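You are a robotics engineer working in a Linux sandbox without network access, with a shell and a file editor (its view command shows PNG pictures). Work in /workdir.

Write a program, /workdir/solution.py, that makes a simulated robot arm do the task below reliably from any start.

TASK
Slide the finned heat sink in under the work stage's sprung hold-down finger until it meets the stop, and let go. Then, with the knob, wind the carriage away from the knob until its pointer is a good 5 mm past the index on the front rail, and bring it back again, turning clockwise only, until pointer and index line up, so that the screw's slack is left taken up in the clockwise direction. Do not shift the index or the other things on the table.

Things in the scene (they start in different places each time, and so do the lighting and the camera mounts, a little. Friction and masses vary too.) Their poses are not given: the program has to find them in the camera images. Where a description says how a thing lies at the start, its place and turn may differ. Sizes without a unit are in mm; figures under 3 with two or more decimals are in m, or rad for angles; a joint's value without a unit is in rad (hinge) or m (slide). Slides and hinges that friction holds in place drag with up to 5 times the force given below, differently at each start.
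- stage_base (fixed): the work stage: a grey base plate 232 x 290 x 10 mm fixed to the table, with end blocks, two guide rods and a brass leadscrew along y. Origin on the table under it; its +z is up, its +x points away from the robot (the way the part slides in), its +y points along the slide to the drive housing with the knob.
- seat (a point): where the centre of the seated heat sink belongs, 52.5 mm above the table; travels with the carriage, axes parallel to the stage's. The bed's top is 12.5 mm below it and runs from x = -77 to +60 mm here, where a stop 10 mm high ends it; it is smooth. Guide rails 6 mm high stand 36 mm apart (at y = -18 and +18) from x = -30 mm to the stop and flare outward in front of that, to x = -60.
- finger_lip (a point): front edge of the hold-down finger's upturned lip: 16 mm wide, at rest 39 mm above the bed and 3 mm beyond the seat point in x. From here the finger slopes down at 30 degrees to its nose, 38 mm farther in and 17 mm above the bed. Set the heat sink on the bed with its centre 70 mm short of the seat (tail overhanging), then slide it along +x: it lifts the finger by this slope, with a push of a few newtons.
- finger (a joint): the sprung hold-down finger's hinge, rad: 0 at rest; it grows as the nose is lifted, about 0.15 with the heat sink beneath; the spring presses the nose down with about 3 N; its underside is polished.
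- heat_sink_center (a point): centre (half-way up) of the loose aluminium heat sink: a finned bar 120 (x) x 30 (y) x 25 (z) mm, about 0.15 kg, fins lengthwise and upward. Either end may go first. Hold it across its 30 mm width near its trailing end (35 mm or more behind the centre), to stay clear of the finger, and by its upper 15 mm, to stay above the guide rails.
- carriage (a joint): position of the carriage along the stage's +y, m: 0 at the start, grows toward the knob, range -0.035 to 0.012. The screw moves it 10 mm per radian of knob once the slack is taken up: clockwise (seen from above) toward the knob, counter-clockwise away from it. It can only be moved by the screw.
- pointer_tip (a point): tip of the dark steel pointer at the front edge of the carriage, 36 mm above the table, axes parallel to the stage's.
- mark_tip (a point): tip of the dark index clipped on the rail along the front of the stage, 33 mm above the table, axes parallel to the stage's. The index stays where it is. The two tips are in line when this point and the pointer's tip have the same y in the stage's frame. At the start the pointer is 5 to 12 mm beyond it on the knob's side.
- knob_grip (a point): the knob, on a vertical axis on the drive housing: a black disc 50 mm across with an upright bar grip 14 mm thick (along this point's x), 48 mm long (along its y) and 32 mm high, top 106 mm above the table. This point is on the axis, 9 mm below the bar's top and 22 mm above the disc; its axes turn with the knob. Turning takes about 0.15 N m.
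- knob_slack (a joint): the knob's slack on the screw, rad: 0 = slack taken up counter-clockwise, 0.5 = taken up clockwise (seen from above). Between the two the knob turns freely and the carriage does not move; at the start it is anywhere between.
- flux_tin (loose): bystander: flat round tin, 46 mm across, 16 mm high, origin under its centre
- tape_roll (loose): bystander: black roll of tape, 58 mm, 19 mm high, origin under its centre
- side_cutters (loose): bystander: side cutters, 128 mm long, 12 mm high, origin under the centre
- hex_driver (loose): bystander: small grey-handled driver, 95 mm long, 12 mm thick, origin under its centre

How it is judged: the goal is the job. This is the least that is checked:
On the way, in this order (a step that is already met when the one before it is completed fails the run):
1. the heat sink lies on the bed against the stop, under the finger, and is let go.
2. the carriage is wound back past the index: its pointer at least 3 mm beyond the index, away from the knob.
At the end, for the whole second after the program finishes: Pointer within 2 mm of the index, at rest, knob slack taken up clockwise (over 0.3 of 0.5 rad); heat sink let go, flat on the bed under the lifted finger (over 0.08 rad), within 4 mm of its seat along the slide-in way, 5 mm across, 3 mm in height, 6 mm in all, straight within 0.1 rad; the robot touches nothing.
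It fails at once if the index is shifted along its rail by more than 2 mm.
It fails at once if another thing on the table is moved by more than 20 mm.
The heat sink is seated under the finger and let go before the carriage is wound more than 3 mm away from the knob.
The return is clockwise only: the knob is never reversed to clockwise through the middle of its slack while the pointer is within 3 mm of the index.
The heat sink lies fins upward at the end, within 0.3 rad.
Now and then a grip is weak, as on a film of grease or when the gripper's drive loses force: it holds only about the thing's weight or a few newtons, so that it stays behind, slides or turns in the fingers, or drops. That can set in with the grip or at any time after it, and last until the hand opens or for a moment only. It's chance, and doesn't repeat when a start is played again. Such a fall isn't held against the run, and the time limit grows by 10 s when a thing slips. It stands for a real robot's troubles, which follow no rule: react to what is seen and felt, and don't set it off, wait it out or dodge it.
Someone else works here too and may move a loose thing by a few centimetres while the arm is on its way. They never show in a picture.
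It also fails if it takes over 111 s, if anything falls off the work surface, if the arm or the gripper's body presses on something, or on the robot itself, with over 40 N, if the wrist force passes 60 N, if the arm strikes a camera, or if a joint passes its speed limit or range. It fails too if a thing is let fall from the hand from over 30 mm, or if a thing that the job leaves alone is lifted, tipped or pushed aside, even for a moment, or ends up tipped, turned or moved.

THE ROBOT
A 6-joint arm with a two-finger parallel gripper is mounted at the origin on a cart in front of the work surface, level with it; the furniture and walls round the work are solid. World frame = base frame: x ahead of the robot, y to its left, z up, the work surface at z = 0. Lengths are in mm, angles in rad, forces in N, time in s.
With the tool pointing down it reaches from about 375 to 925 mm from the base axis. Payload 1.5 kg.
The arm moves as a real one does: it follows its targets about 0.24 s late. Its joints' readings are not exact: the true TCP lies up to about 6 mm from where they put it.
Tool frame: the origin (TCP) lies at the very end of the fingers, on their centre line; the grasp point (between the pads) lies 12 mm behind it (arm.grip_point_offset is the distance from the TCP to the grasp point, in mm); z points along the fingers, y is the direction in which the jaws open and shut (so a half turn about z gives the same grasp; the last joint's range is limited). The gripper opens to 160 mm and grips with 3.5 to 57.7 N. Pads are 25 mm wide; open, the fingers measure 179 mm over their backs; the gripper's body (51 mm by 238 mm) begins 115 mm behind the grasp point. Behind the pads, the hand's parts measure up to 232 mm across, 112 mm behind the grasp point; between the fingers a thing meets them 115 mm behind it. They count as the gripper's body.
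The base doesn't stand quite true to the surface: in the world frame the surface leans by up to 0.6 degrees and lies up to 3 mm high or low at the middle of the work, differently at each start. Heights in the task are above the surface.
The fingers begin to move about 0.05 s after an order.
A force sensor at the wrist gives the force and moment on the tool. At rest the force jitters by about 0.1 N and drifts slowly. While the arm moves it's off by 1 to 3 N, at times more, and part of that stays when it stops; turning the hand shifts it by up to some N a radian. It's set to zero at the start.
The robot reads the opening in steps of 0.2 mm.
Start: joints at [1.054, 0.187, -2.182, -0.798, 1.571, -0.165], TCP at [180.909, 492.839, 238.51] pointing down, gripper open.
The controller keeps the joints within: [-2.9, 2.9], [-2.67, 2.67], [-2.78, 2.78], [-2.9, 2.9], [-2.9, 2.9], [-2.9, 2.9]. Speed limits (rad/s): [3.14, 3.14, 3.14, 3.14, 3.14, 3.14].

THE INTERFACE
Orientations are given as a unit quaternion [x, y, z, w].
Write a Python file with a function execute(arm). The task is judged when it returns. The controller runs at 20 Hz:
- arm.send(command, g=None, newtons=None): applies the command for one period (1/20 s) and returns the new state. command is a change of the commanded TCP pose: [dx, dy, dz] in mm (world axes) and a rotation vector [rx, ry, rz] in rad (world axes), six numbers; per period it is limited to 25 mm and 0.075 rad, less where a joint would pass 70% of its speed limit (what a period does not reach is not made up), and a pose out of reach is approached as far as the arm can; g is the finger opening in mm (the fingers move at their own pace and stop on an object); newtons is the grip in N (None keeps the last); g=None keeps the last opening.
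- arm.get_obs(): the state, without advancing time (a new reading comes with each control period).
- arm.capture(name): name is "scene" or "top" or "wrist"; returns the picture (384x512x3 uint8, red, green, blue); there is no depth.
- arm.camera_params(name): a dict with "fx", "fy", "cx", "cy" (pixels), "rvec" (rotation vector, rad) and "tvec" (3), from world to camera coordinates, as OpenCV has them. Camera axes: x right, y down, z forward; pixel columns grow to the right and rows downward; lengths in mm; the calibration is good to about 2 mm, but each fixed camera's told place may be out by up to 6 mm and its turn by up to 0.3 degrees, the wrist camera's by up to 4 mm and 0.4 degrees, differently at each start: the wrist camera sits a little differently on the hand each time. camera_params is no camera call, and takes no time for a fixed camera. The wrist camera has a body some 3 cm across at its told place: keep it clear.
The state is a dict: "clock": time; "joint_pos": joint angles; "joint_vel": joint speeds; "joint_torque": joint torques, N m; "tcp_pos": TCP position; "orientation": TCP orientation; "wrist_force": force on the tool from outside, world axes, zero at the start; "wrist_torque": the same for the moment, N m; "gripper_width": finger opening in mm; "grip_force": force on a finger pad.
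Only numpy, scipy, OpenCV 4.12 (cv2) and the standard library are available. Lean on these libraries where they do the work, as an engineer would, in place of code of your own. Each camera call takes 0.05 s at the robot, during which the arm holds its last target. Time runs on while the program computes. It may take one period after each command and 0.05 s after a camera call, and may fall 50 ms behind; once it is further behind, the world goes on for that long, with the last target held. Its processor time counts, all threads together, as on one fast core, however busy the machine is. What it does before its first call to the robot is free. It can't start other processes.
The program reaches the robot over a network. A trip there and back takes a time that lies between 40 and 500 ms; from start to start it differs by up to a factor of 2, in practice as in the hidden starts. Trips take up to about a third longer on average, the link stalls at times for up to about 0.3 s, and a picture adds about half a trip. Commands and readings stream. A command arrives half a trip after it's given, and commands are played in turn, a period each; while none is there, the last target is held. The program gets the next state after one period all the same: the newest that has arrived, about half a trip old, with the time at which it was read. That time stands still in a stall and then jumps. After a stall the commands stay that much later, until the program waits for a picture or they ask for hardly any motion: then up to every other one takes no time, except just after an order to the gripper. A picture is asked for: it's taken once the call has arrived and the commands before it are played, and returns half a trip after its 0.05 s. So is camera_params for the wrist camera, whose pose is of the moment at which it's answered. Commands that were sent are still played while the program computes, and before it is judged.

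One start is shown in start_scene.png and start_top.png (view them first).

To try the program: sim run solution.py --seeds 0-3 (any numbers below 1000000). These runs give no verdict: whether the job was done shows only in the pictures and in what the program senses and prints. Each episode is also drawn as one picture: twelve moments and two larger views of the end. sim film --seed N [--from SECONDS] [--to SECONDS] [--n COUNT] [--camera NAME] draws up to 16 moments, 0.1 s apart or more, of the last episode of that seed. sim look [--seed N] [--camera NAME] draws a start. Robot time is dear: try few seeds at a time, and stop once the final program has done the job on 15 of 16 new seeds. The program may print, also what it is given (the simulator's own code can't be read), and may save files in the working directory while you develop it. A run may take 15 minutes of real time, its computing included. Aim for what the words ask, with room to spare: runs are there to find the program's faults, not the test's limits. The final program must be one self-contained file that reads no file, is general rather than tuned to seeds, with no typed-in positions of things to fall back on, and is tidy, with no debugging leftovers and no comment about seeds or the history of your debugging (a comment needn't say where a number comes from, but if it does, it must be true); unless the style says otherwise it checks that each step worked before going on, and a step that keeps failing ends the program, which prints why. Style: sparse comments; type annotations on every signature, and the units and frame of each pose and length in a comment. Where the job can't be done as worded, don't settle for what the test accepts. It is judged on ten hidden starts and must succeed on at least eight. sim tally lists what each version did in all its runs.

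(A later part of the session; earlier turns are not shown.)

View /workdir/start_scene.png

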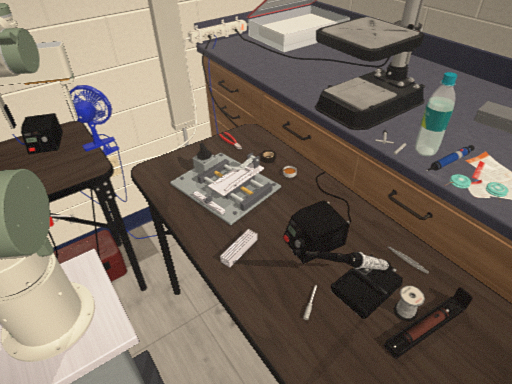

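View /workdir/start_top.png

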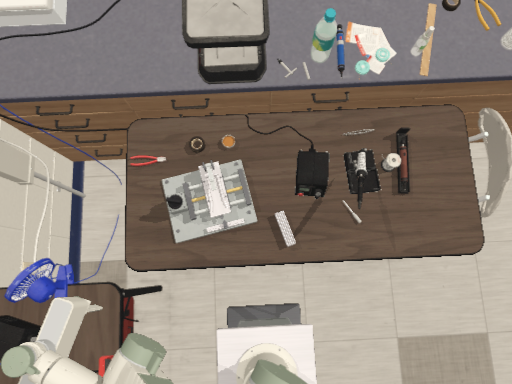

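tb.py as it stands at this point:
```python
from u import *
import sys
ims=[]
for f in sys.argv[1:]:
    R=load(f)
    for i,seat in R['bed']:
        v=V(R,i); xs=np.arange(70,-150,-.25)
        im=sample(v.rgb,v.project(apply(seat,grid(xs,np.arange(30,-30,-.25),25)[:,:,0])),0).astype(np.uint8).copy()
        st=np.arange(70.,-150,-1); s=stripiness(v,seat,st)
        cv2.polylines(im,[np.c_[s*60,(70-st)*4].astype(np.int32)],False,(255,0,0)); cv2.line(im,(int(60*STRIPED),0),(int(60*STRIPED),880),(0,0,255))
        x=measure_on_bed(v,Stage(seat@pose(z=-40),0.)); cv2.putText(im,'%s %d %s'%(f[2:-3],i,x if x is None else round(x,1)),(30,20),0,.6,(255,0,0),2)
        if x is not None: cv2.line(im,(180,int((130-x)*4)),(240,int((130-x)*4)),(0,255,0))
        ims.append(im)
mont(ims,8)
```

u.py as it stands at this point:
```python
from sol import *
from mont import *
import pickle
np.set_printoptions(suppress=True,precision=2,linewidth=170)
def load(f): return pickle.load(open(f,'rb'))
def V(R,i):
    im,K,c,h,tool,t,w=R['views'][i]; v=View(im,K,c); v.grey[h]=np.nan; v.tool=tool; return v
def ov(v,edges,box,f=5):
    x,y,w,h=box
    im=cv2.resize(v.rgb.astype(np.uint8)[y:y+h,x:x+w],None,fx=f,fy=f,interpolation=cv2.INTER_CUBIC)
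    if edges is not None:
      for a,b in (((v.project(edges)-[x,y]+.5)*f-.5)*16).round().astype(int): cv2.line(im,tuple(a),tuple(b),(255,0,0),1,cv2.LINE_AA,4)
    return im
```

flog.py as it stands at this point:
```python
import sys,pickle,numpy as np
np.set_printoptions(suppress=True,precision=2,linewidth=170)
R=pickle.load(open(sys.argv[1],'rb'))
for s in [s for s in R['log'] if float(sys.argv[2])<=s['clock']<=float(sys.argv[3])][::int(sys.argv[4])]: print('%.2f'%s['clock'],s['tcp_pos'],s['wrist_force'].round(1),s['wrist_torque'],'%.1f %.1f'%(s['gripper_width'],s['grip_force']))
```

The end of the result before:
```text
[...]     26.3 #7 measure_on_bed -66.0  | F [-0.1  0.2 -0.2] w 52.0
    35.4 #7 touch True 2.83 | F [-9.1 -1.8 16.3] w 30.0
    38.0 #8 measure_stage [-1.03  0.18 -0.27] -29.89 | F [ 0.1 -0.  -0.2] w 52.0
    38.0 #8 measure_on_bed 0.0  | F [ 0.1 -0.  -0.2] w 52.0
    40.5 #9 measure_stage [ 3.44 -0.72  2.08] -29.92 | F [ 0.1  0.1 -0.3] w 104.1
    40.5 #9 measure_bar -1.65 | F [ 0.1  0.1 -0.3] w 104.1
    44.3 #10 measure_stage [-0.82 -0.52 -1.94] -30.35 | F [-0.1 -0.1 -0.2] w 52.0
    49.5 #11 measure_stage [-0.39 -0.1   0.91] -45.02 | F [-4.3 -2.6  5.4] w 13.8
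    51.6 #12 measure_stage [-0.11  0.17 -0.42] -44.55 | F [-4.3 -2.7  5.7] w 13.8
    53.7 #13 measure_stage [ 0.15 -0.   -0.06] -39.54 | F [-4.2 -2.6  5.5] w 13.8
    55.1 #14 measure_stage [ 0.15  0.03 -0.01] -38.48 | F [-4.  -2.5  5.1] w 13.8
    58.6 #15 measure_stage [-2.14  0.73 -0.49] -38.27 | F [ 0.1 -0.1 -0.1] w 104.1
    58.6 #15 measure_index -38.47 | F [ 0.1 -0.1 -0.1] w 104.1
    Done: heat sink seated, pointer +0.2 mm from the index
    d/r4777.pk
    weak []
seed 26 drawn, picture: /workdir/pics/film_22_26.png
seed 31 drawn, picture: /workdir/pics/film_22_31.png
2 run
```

```bash
cd /workdir; cp d/r3359.pk d/s31.pk; cp d/r4777.pk d/s26b.pk; sim run dev.py --seeds 100-107 > out.txt; grep -v "measure_stage\|measure_index\|measure_bar\|drawn\|printed" out.txt | cut -c1-220; python3 tb.py d/s31.pk $(grep -o 'd/r[0-9]*.pk' out.txt | head -7)
```

View /workdir/pics/film_22_31.png

View /workdir/m.png

```text
seed 100: ran (57.47 s, 0.72 s of it while the program computed)
  peaks (forces smoothed over 0.04 s; joint_speed as a share of its limit): {'wrist_N': 24.42, 'joint_speed': 0.44}
    6.2 #3 plan_hold 30.0 0.0 -0.15 -1.32 32.77 | F [0.2 0.9 0.9] w 52.3
    8.6 #4 measure_sink [ 494.21 -203.62    1.99] [-3.69  3.23  1.99] 0.68 | F [-0.4  0.4 -0.2] w 52.0
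    9.7 #5 measure_sink [ 494.28 -202.73    2.59] [-0.83  0.32  0.6 ] 0.6 | F [-0.4  0.3 -0.2] w 52.0
    15.7 #6 measure_sink [492.07  17.56  60.77] [ 0.01  0.28 -1.52] 0.6 | F [-0.4  0.  -1.6] w 29.8
    19.8 #6 touch True 8.34 | F [-1.1 -0.   3.1] w 29.8
    22.3 #7 measure_on_bed -65.0  | F [-0.2  0.1 -0. ] w 52.0
    31.7 #7 touch True 3.84 | F [-9.3  0.4 16. ] w 30.0
    34.3 #8 measure_on_bed -1.0  | F [-0.2  0.2  0.2] w 52.0
    Done: heat sink seated, pointer +0.7 mm from the index
    d/r9924.pk
    weak []
seed 101: ran (56.18 s, 0.65 s of it while the program computed)
  peaks (forces smoothed over 0.04 s; joint_speed as a share of its limit): {'wrist_N': 29.83, 'joint_speed': 0.45}
    6.0 #3 plan_hold 30.0 0.0 -0.0 -1.2 90.33 | F [-1.1 -0.2  0.2] w 52.3
    8.4 #4 measure_sink [478.09 -71.94  -1.97] [ 2.98 -3.21 -1.97] 0.28 | F [ 0.3 -0.3 -0. ] w 52.0
    9.7 #5 measure_sink [478.17 -71.38  -2.24] [-0.51  0.25 -0.27] 0.58 | F [ 0.1 -0.3 -0.1] w 52.0
    15.7 #6 measure_sink [453.91  -7.63  58.66] [ 0.04  0.32 -0.08] 0.58 | F [-0.  -0.1 -1.8] w 29.8
    20.0 #6 touch True 10.08 | F [-1.4 -0.3  5.5] w 29.8
    22.5 #7 measure_on_bed -63.0  | F [ 0.1 -0.1 -0.1] w 52.0
    32.4 #7 touch True 5.1 | F [-9.6 -1.2 19.2] w 30.0
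    35.0 #8 measure_on_bed 0.0  | F [ 0. -0. -0.] w 52.0
    Done: heat sink seated, pointer +0.4 mm from the index
    d/r1278.pk
    weak []
seed 102: ran (67.08 s, 0.74 s of it while the program computed)
  peaks (forces smoothed over 0.04 s; joint_speed as a share of its limit): {'wrist_N': 21.99, 'joint_speed': 0.44}; upsets: ['heat_sink was moved 26 mm at 6.2 s']
    6.0 #3 plan_hold 30.0 0.0 -0.0 -0.72 67.73 | F [ 0.8  1.2 -0.2] w 53.0
    7.9 #4 measure_sink [ 467.86 -121.04   -0.74] [-23.48 -21.97  -0.74] 0.4 | F [ 0.   0.2 -0.2] w 52.0
    7.9 #4 plan_hold 30.0 0.0 -0.0 -0.69 84.53 | F [ 0.   0.2 -0.2] w 52.0
    9.4 #5 measure_sink [ 467.12 -119.52   -0.94] [-1.54  0.7  -0.19] 0.77 | F [ 0.3  0.  -0.2] w 52.0
    14.8 #6 measure_sink [484.37  18.98  60.93] [ 0.62  0.1  -0.38] 0.56 | F [ 0.1  0.  -1. ] w 29.8
    19.0 #6 touch True 9.62 | F [-0.8  0.1  3.6] w 29.8
    21.5 #7 measure_on_bed -65.0  | F [ 0.   0.  -0.1] w 52.0
    34.3 #7 touch False 13.0 | F [-1.2 -0.7 -0.1] w 30.0
    Trying again: the heat sink did not meet the stop
    36.9 #8 measure_on_bed -4.0  | F [-0.1 -0.  -0.1] w 52.0
    41.5 #8 touch True 1.04 | F [-7.5 -0.5 11.3] w 30.0
    44.0 #9 measure_on_bed -2.0  | F [ 0.1  0.1 -0.1] w 52.0
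    Done: heat sink seated, pointer -0.0 mm from the index
    d/r8852.pk
    weak []
seed 103: ran (9.26 s, 0.53 s of it while the program computed)
  peaks (forces smoothed over 0.04 s; joint_speed as a share of its limit): {'wrist_N': 1.21, 'joint_speed': 0.27}; upsets: ['heat_sink was moved 18 mm at 7.3 s']
    Trying again: no grip on the heat sink keeps clear of the soldering gear
    Stopped: the soldering gear is in the way
    d/r1890.pk
    weak []
seed 104: ran (64.75 s, 0.86 s of it while the program computed)
  peaks (forces smoothed over 0.04 s; joint_speed as a share of its limit): {'wrist_N': 26.36, 'joint_speed': 0.51}
    5.4 #3 plan_hold 30.0 45.0 0.45 1.82 23.39 | F [ 0.4 -0.5 -0.9] w 52.0
    8.7 #4 measure_sink [ 528.47 -226.87    1.44] [-8.76 -6.5   1.44] 0.34 | F [0.2 0.2 0.2] w 52.0
    8.7 #4 plan_hold 30.0 -45.0 0.15 1.78 15.12 | F [0.2 0.2 0.2] w 52.0
    17.0 #5 measure_sink [ 527.5  -228.01    0.37] [-0.91  1.19 -1.07] 0.61 | F [ 0.2 -0.  -0.1] w 52.0
    24.4 #6 measure_sink [419.21 -24.01  62.24] [ 0.08  0.06 -0.27] 0.69 | F [ 0.1 -0.3 -1.3] w 29.8
    28.5 #6 touch True 9.73 | F [-0.6  0.   1.3] w 29.8
    30.6 #7 measure_on_bed -65.0  | F [-0.1 -0.   0.1] w 52.0
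    40.0 #7 touch True 3.92 | F [-9.7  0.6 19.4] w 30.0
    42.4 #8 measure_on_bed 0.0  | F [0.1 0.  0. ] w 52.0
    Done: heat sink seated, pointer -0.1 mm from the index
    d/r9437.pk
    weak []
seed 105: ran (56.95 s, 0.78 s of it while the program computed)
  peaks (forces smoothed over 0.04 s; joint_speed as a share of its limit): {'wrist_N': 28.01, 'joint_speed': 0.45}; upsets: ['heat_sink was moved 29 mm at 6.6 s']
    6.3 #3 plan_hold 30.0 -15.0 -0.3 -0.84 41.88 | F [ 0.5 -0.6 -0.2] w 52.0
    8.3 #4 measure_sink [ 521.54 -199.94   -2.87] [ 5.71 18.44 -2.87] 0.77 | F [ 0.  -0.3 -0.4] w 52.0
    8.3 #4 plan_hold 30.0 -30.0 -0.15 -0.9 36.24 | F [ 0.  -0.3 -0.4] w 52.0
    9.7 #5 measure_sink [ 522.45 -201.53    5.07] [ 1.82 -0.27  7.94] 0.63 | F [ 0.  -0.3 -0.1] w 52.0
    15.9 #6 measure_sink [535.53 -50.72  65.39] [ 0.03 -0.03 -0.35] 0.78 | F [ 0.  -0.5 -2. ] w 29.8
    20.1 #6 touch True 9.6 | F [-0.8 -0.4  2.7] w 29.8
    22.5 #7 measure_on_bed -65.0  | F [ 0.2 -0.2 -0.2] w 52.0
    31.6 #7 touch True 3.51 | F [-9.2 -0.8 17.6] w 30.0
    34.0 #8 measure_on_bed 0.0  | F [ 0.2 -0.4 -0.4] w 52.0
    Done: heat sink seated, pointer +0.4 mm from the index
    d/r5177.pk
    weak []
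seed 106: ran (56.96 s, 0.76 s of it while the program computed)
  peaks (forces smoothed over 0.04 s; joint_speed as a share of its limit): {'wrist_N': 26.4, 'joint_speed': 0.46}
    6.0 #3 plan_hold 30.0 0.0 -0.0 -1.82 33.5 | F [ 0.9 -0.1 -0.6] w 52.0
    9.0 #4 measure_sink [ 481.09 -221.81   -0.36] [ 0.49  5.38 -0.36] 0.78 | F [-0.  -0.5  0.1] w 52.0
    9.0 #4 plan_hold 30.0 0.0 -0.0 -1.81 33.14 | F [-0.  -0.5  0.1] w 52.0
    10.2 #5 measure_sink [ 481.54 -221.54   -0.48] [-0.37  0.37 -0.12] 0.72 | F [ 0.3 -0.4  0.1] w 52.0
    16.7 #6 measure_sink [490.22 -46.1   61.34] [ 0.19  0.18 -0.  ] 0.5 | F [ 0.1 -0.2 -1.6] w 29.8
    21.1 #6 touch True 9.52 | F [-1.3 -0.1  3.6] w 29.8
    23.5 #7 measure_on_bed -63.0  | F [ 0.2 -0.3  0.1] w 52.0
    33.2 #7 touch True 4.75 | F [-8.8 -1.  15. ] w 30.0
    35.7 #8 measure_on_bed 0.0  | F [ 0.1 -0.   0.2] w 52.0
    Done: heat sink seated, pointer -0.1 mm from the index
    d/r5615.pk
    weak []
seed 107: ran (61.93 s, 0.78 s of it while the program computed)
  peaks (forces smoothed over 0.04 s; joint_speed as a share of its limit): {'wrist_N': 24.1, 'joint_speed': 0.47}
    5.4 #3 plan_hold 30.0 0.0 -0.0 -2.42 34.19 | F [ 0.6  0.2 -0.9] w 52.0
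    11.5 #4 measure_sink [ 456.78 -352.12    5.23] [ 2.5  -2.03  5.23] 0.61 | F [ 0.1  0.3 -0.3] w 52.0
    12.5 #5 measure_sink [ 456.78 -352.01    5.26] [-0.06 -0.08  0.04] 0.64 | F [-0.   0.4 -0.2] w 52.0
    21.0 #6 measure_sink [480.71 -20.93  63.5 ] [-0.61  1.54 -0.87] 0.67 | F [-0.1 -0.1 -2.2] w 29.8
    25.1 #6 touch True 9.55 | F [-1.   0.   2.8] w 29.8
    27.4 #7 measure_on_bed -64.0  | F [-0.1 -0.  -0.3] w 52.0
    37.1 #7 touch True 4.78 | F [-7.6 -2.3 13.5] w 30.0
    39.4 #8 measure_on_bed -4.0  | F [-0.1  0.  -0.3] w 52.0
    Done: heat sink seated, pointer -0.1 mm from the index
    d/r7156.pk
    weak []
8 run
Traceback (most recent call last):
  File "/workdir/tb.py", line 6, in <module>
    for i,seat in R['bed']:
                  ~^^^^^^^
KeyError: 'bed'
```

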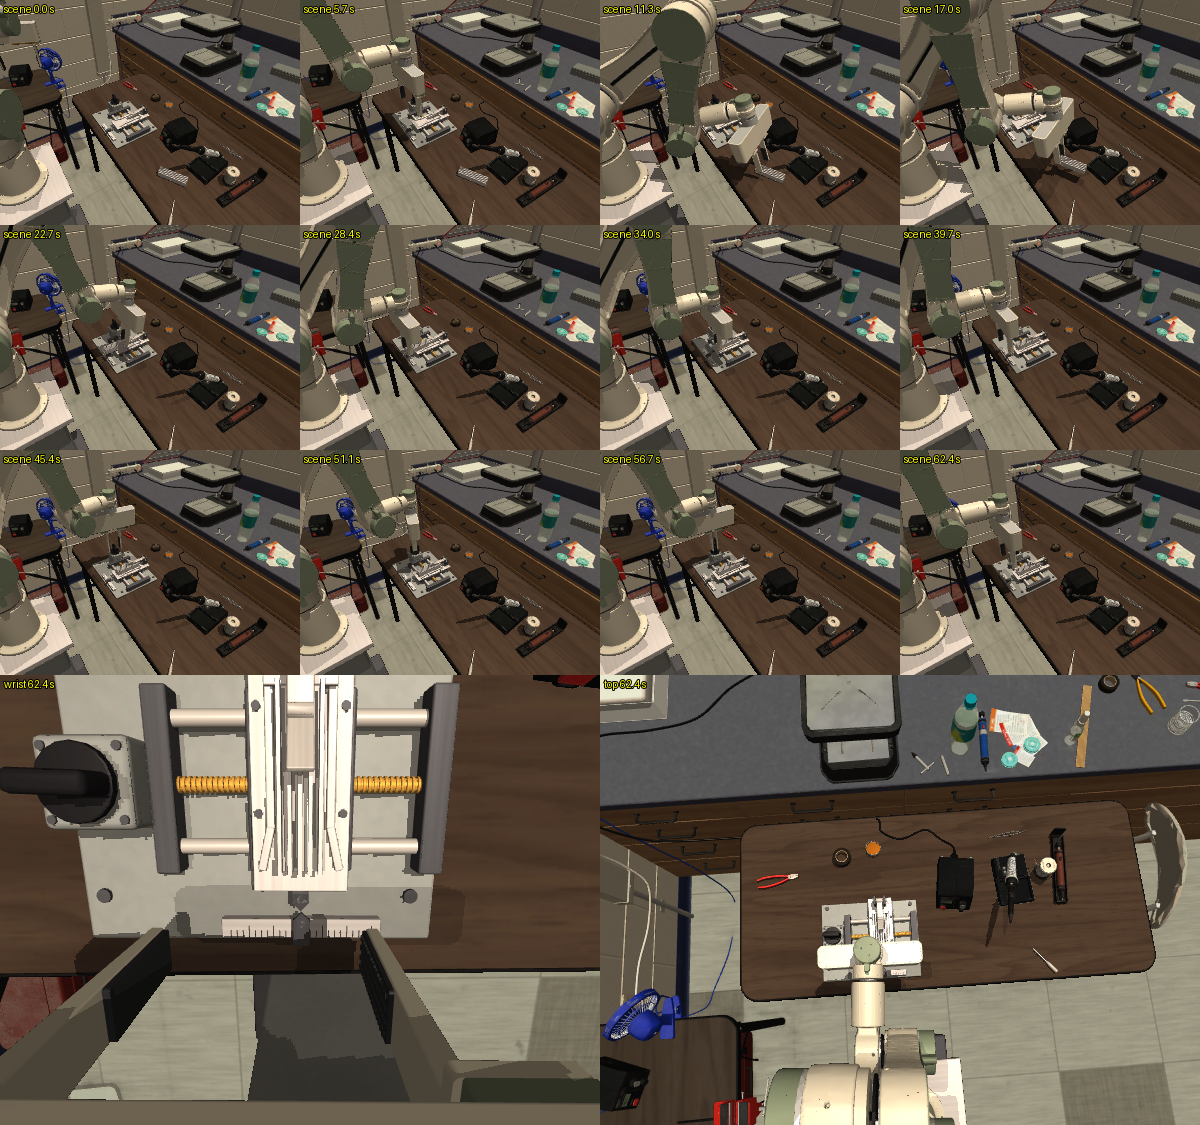

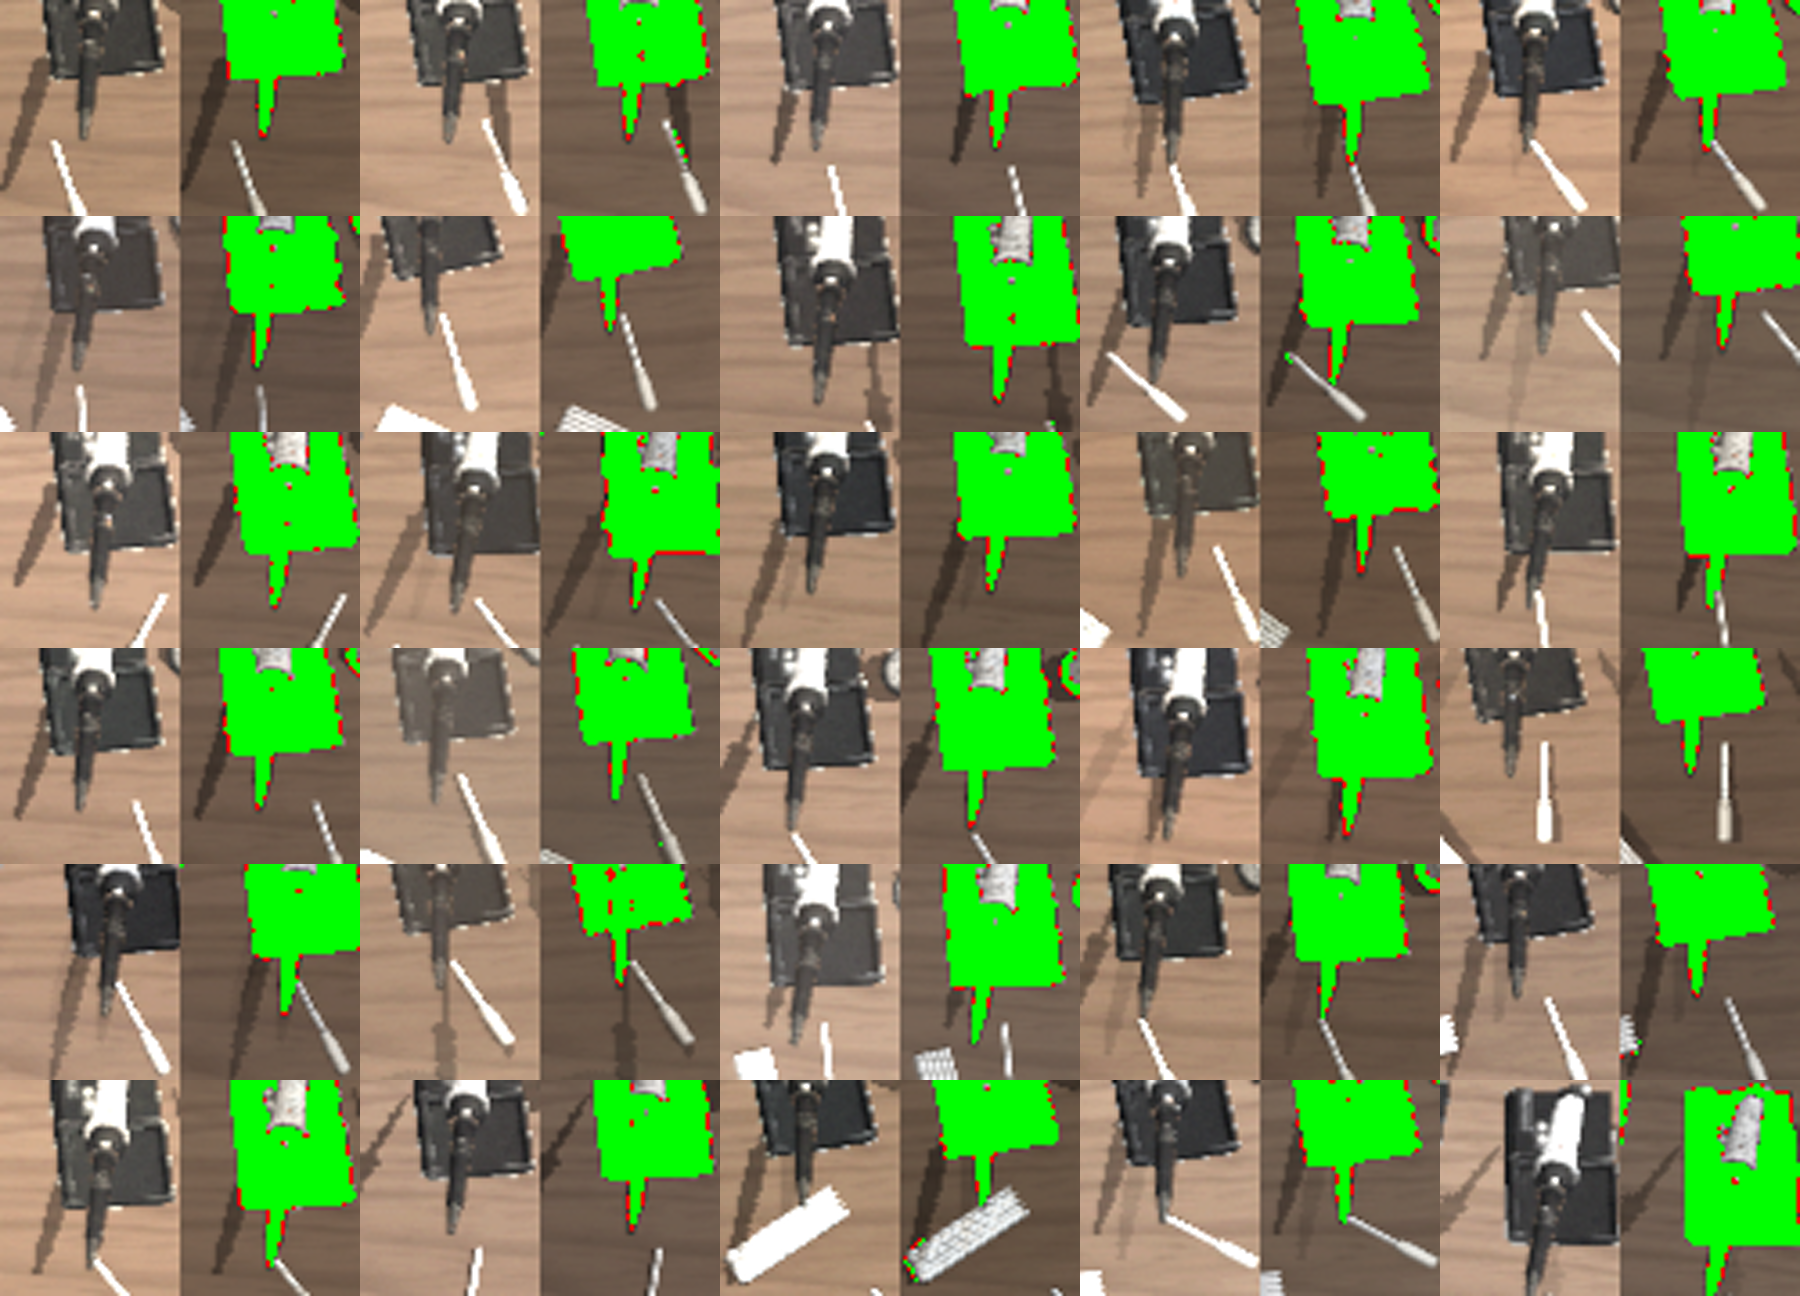

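```bash
cd /workdir; sed -i "s/R\['bed'\]/R.get('bed',[])/" tb.py; cp out.txt out100.txt; python3 tb.py $(grep -o 'd/r[0-9]*.pk' out.txt); python3 -c "
from u import *
import re
ims=[]
for f in re.findall('d/r[0-9]*.pk',open('out100.txt').read()):
    R=load(f);top=V(R,0); s,fr=match_look(top,STAGE_LOOK,around(.6,.06)); cl=Clutter(top,V(R,1),fr)
    h=((cl.distances==0)*(np.arange(23)*10+30)).max(2); print(f,fr[:2,3],yaw_of(fr),(h>100).sum())
    ims.append(cv2.resize(cv2.applyColorMap(h[::-1,::-1].astype(np.uint8),cv2.COLORMAP_JET)[...,::-1],(512,384),interpolation=0))
    if '1890' in f: ims+=[R['views'][0][0],R['views'][1][0]]
R=load('d/r5177.pk'); ims+=[R['views'][4][0],R['views'][5][0]]
mont(ims,4,.9,'m2.png')"; python3 flog.py d/r8852.pk 25 34 8
```

View /workdir/m.png

View /workdir/m2.png

```text
d/r9924.pk [600. 180.] -0.23999999999999996 15
d/r1278.pk [516. 188.] 0.060000000000000005 14
d/r8852.pk [580. 208.] -0.11999999999999998 22
d/r1890.pk [576.  76.] 0.17999999999999997 55
d/r9437.pk [516. 152.] -0.17999999999999997 34
d/r5177.pk [612. 152.] 0.0 10
d/r5615.pk [560. 144.] 0.0 31
d/r7156.pk [528. 172.] 0.11999999999999998 19
25.04 [478.98 180.2   51.12] [-1.1  0.3  1.9] [-0.02  0.16  0.01] 30.0 16.0
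25.43 [491.77 179.12  51.15] [-3.8  0.1  6.9] [-0.05  0.88 -0.  ] 30.0 16.0
25.85 [497.54 178.68  51.13] [-4.7  0.1  8.4] [-0.02  1.16 -0.01] 30.0 16.0
26.24 [499.48 178.55  51.16] [-5.4  0.5  9.3] [-0.01  1.29 -0.01] 30.0 16.0
26.61 [502.58 178.43  51.14] [-7.1  0.2 11.3] [-0.02  1.72 -0.01] 30.0 16.0
27.04 [508.45 177.5   51.17] [-3.1  0.1  6.4] [-0.02  0.69  0.01] 30.0 16.0
27.45 [513.41 177.04  51.23] [-3.   0.2  6.7] [-0.04  0.72 -0.  ] 30.0 16.0
27.84 [517.76 176.63  51.26] [-2.9  0.4  6.9] [-0.03  0.72 -0.01] 30.0 16.0
28.19 [520.28 176.37  51.21] [-3.   0.2  7. ] [-0.04  0.72  0.  ] 30.0 16.0
28.65 [521.09 176.32  51.24] [-3.   0.1  7.2] [-0.04  0.75 -0.  ] 30.0 16.0
29.05 [521.21 176.31  51.24] [-2.9  0.2  7.1] [-0.05  0.72 -0.  ] 30.0 16.0
29.44 [522.09 176.21  51.24] [-2.8  0.4  7. ] [-0.03  0.72  0.  ] 30.0 16.0
29.85 [522.54 176.15  50.53] [-0.2  1.2  0.7] [0.23 0.04 0.08] 30.0 12.8
30.23 [523.53 175.66  50.54] [-0.8  0.9 -0.9] [0.16 0.23 0.06] 30.0 12.8
30.63 [525.13 175.58  51.08] [-1.   0.7 -0.6] [0.11 0.25 0.04] 30.0 12.8
31.04 [526.23 175.5   51.1 ] [-1.1  0.4 -0. ] [0.06 0.28 0.04] 30.0 12.8
31.43 [527.13 175.39  51.03] [-1.2  0.1  0. ] [0.01 0.28 0.02] 30.0 12.8
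31.85 [528.18 175.33  51.08] [-1.3  0.1 -0. ] [-0.02  0.29  0.01] 30.0 12.8
32.25 [529.09 175.24  51.04] [-1.3 -0.2 -0. ] [-0.07  0.28 -0.01] 30.0 12.8
32.62 [530.05 175.16  51.06] [-1.3 -0.3 -0.2] [-0.11  0.29 -0.02] 30.0 12.8
33.03 [531.06 175.1   51.05] [-1.3 -0.5 -0.3] [-0.12  0.29 -0.03] 30.0 12.8
33.42 [532.02 175.    51.06] [-1.5 -0.4 -0.2] [-0.15  0.3  -0.04] 30.0 12.8
33.85 [533.1  174.93  51.07] [-1.4 -0.4 -0.2] [-0.16  0.3  -0.04] 30.0 12.8
```

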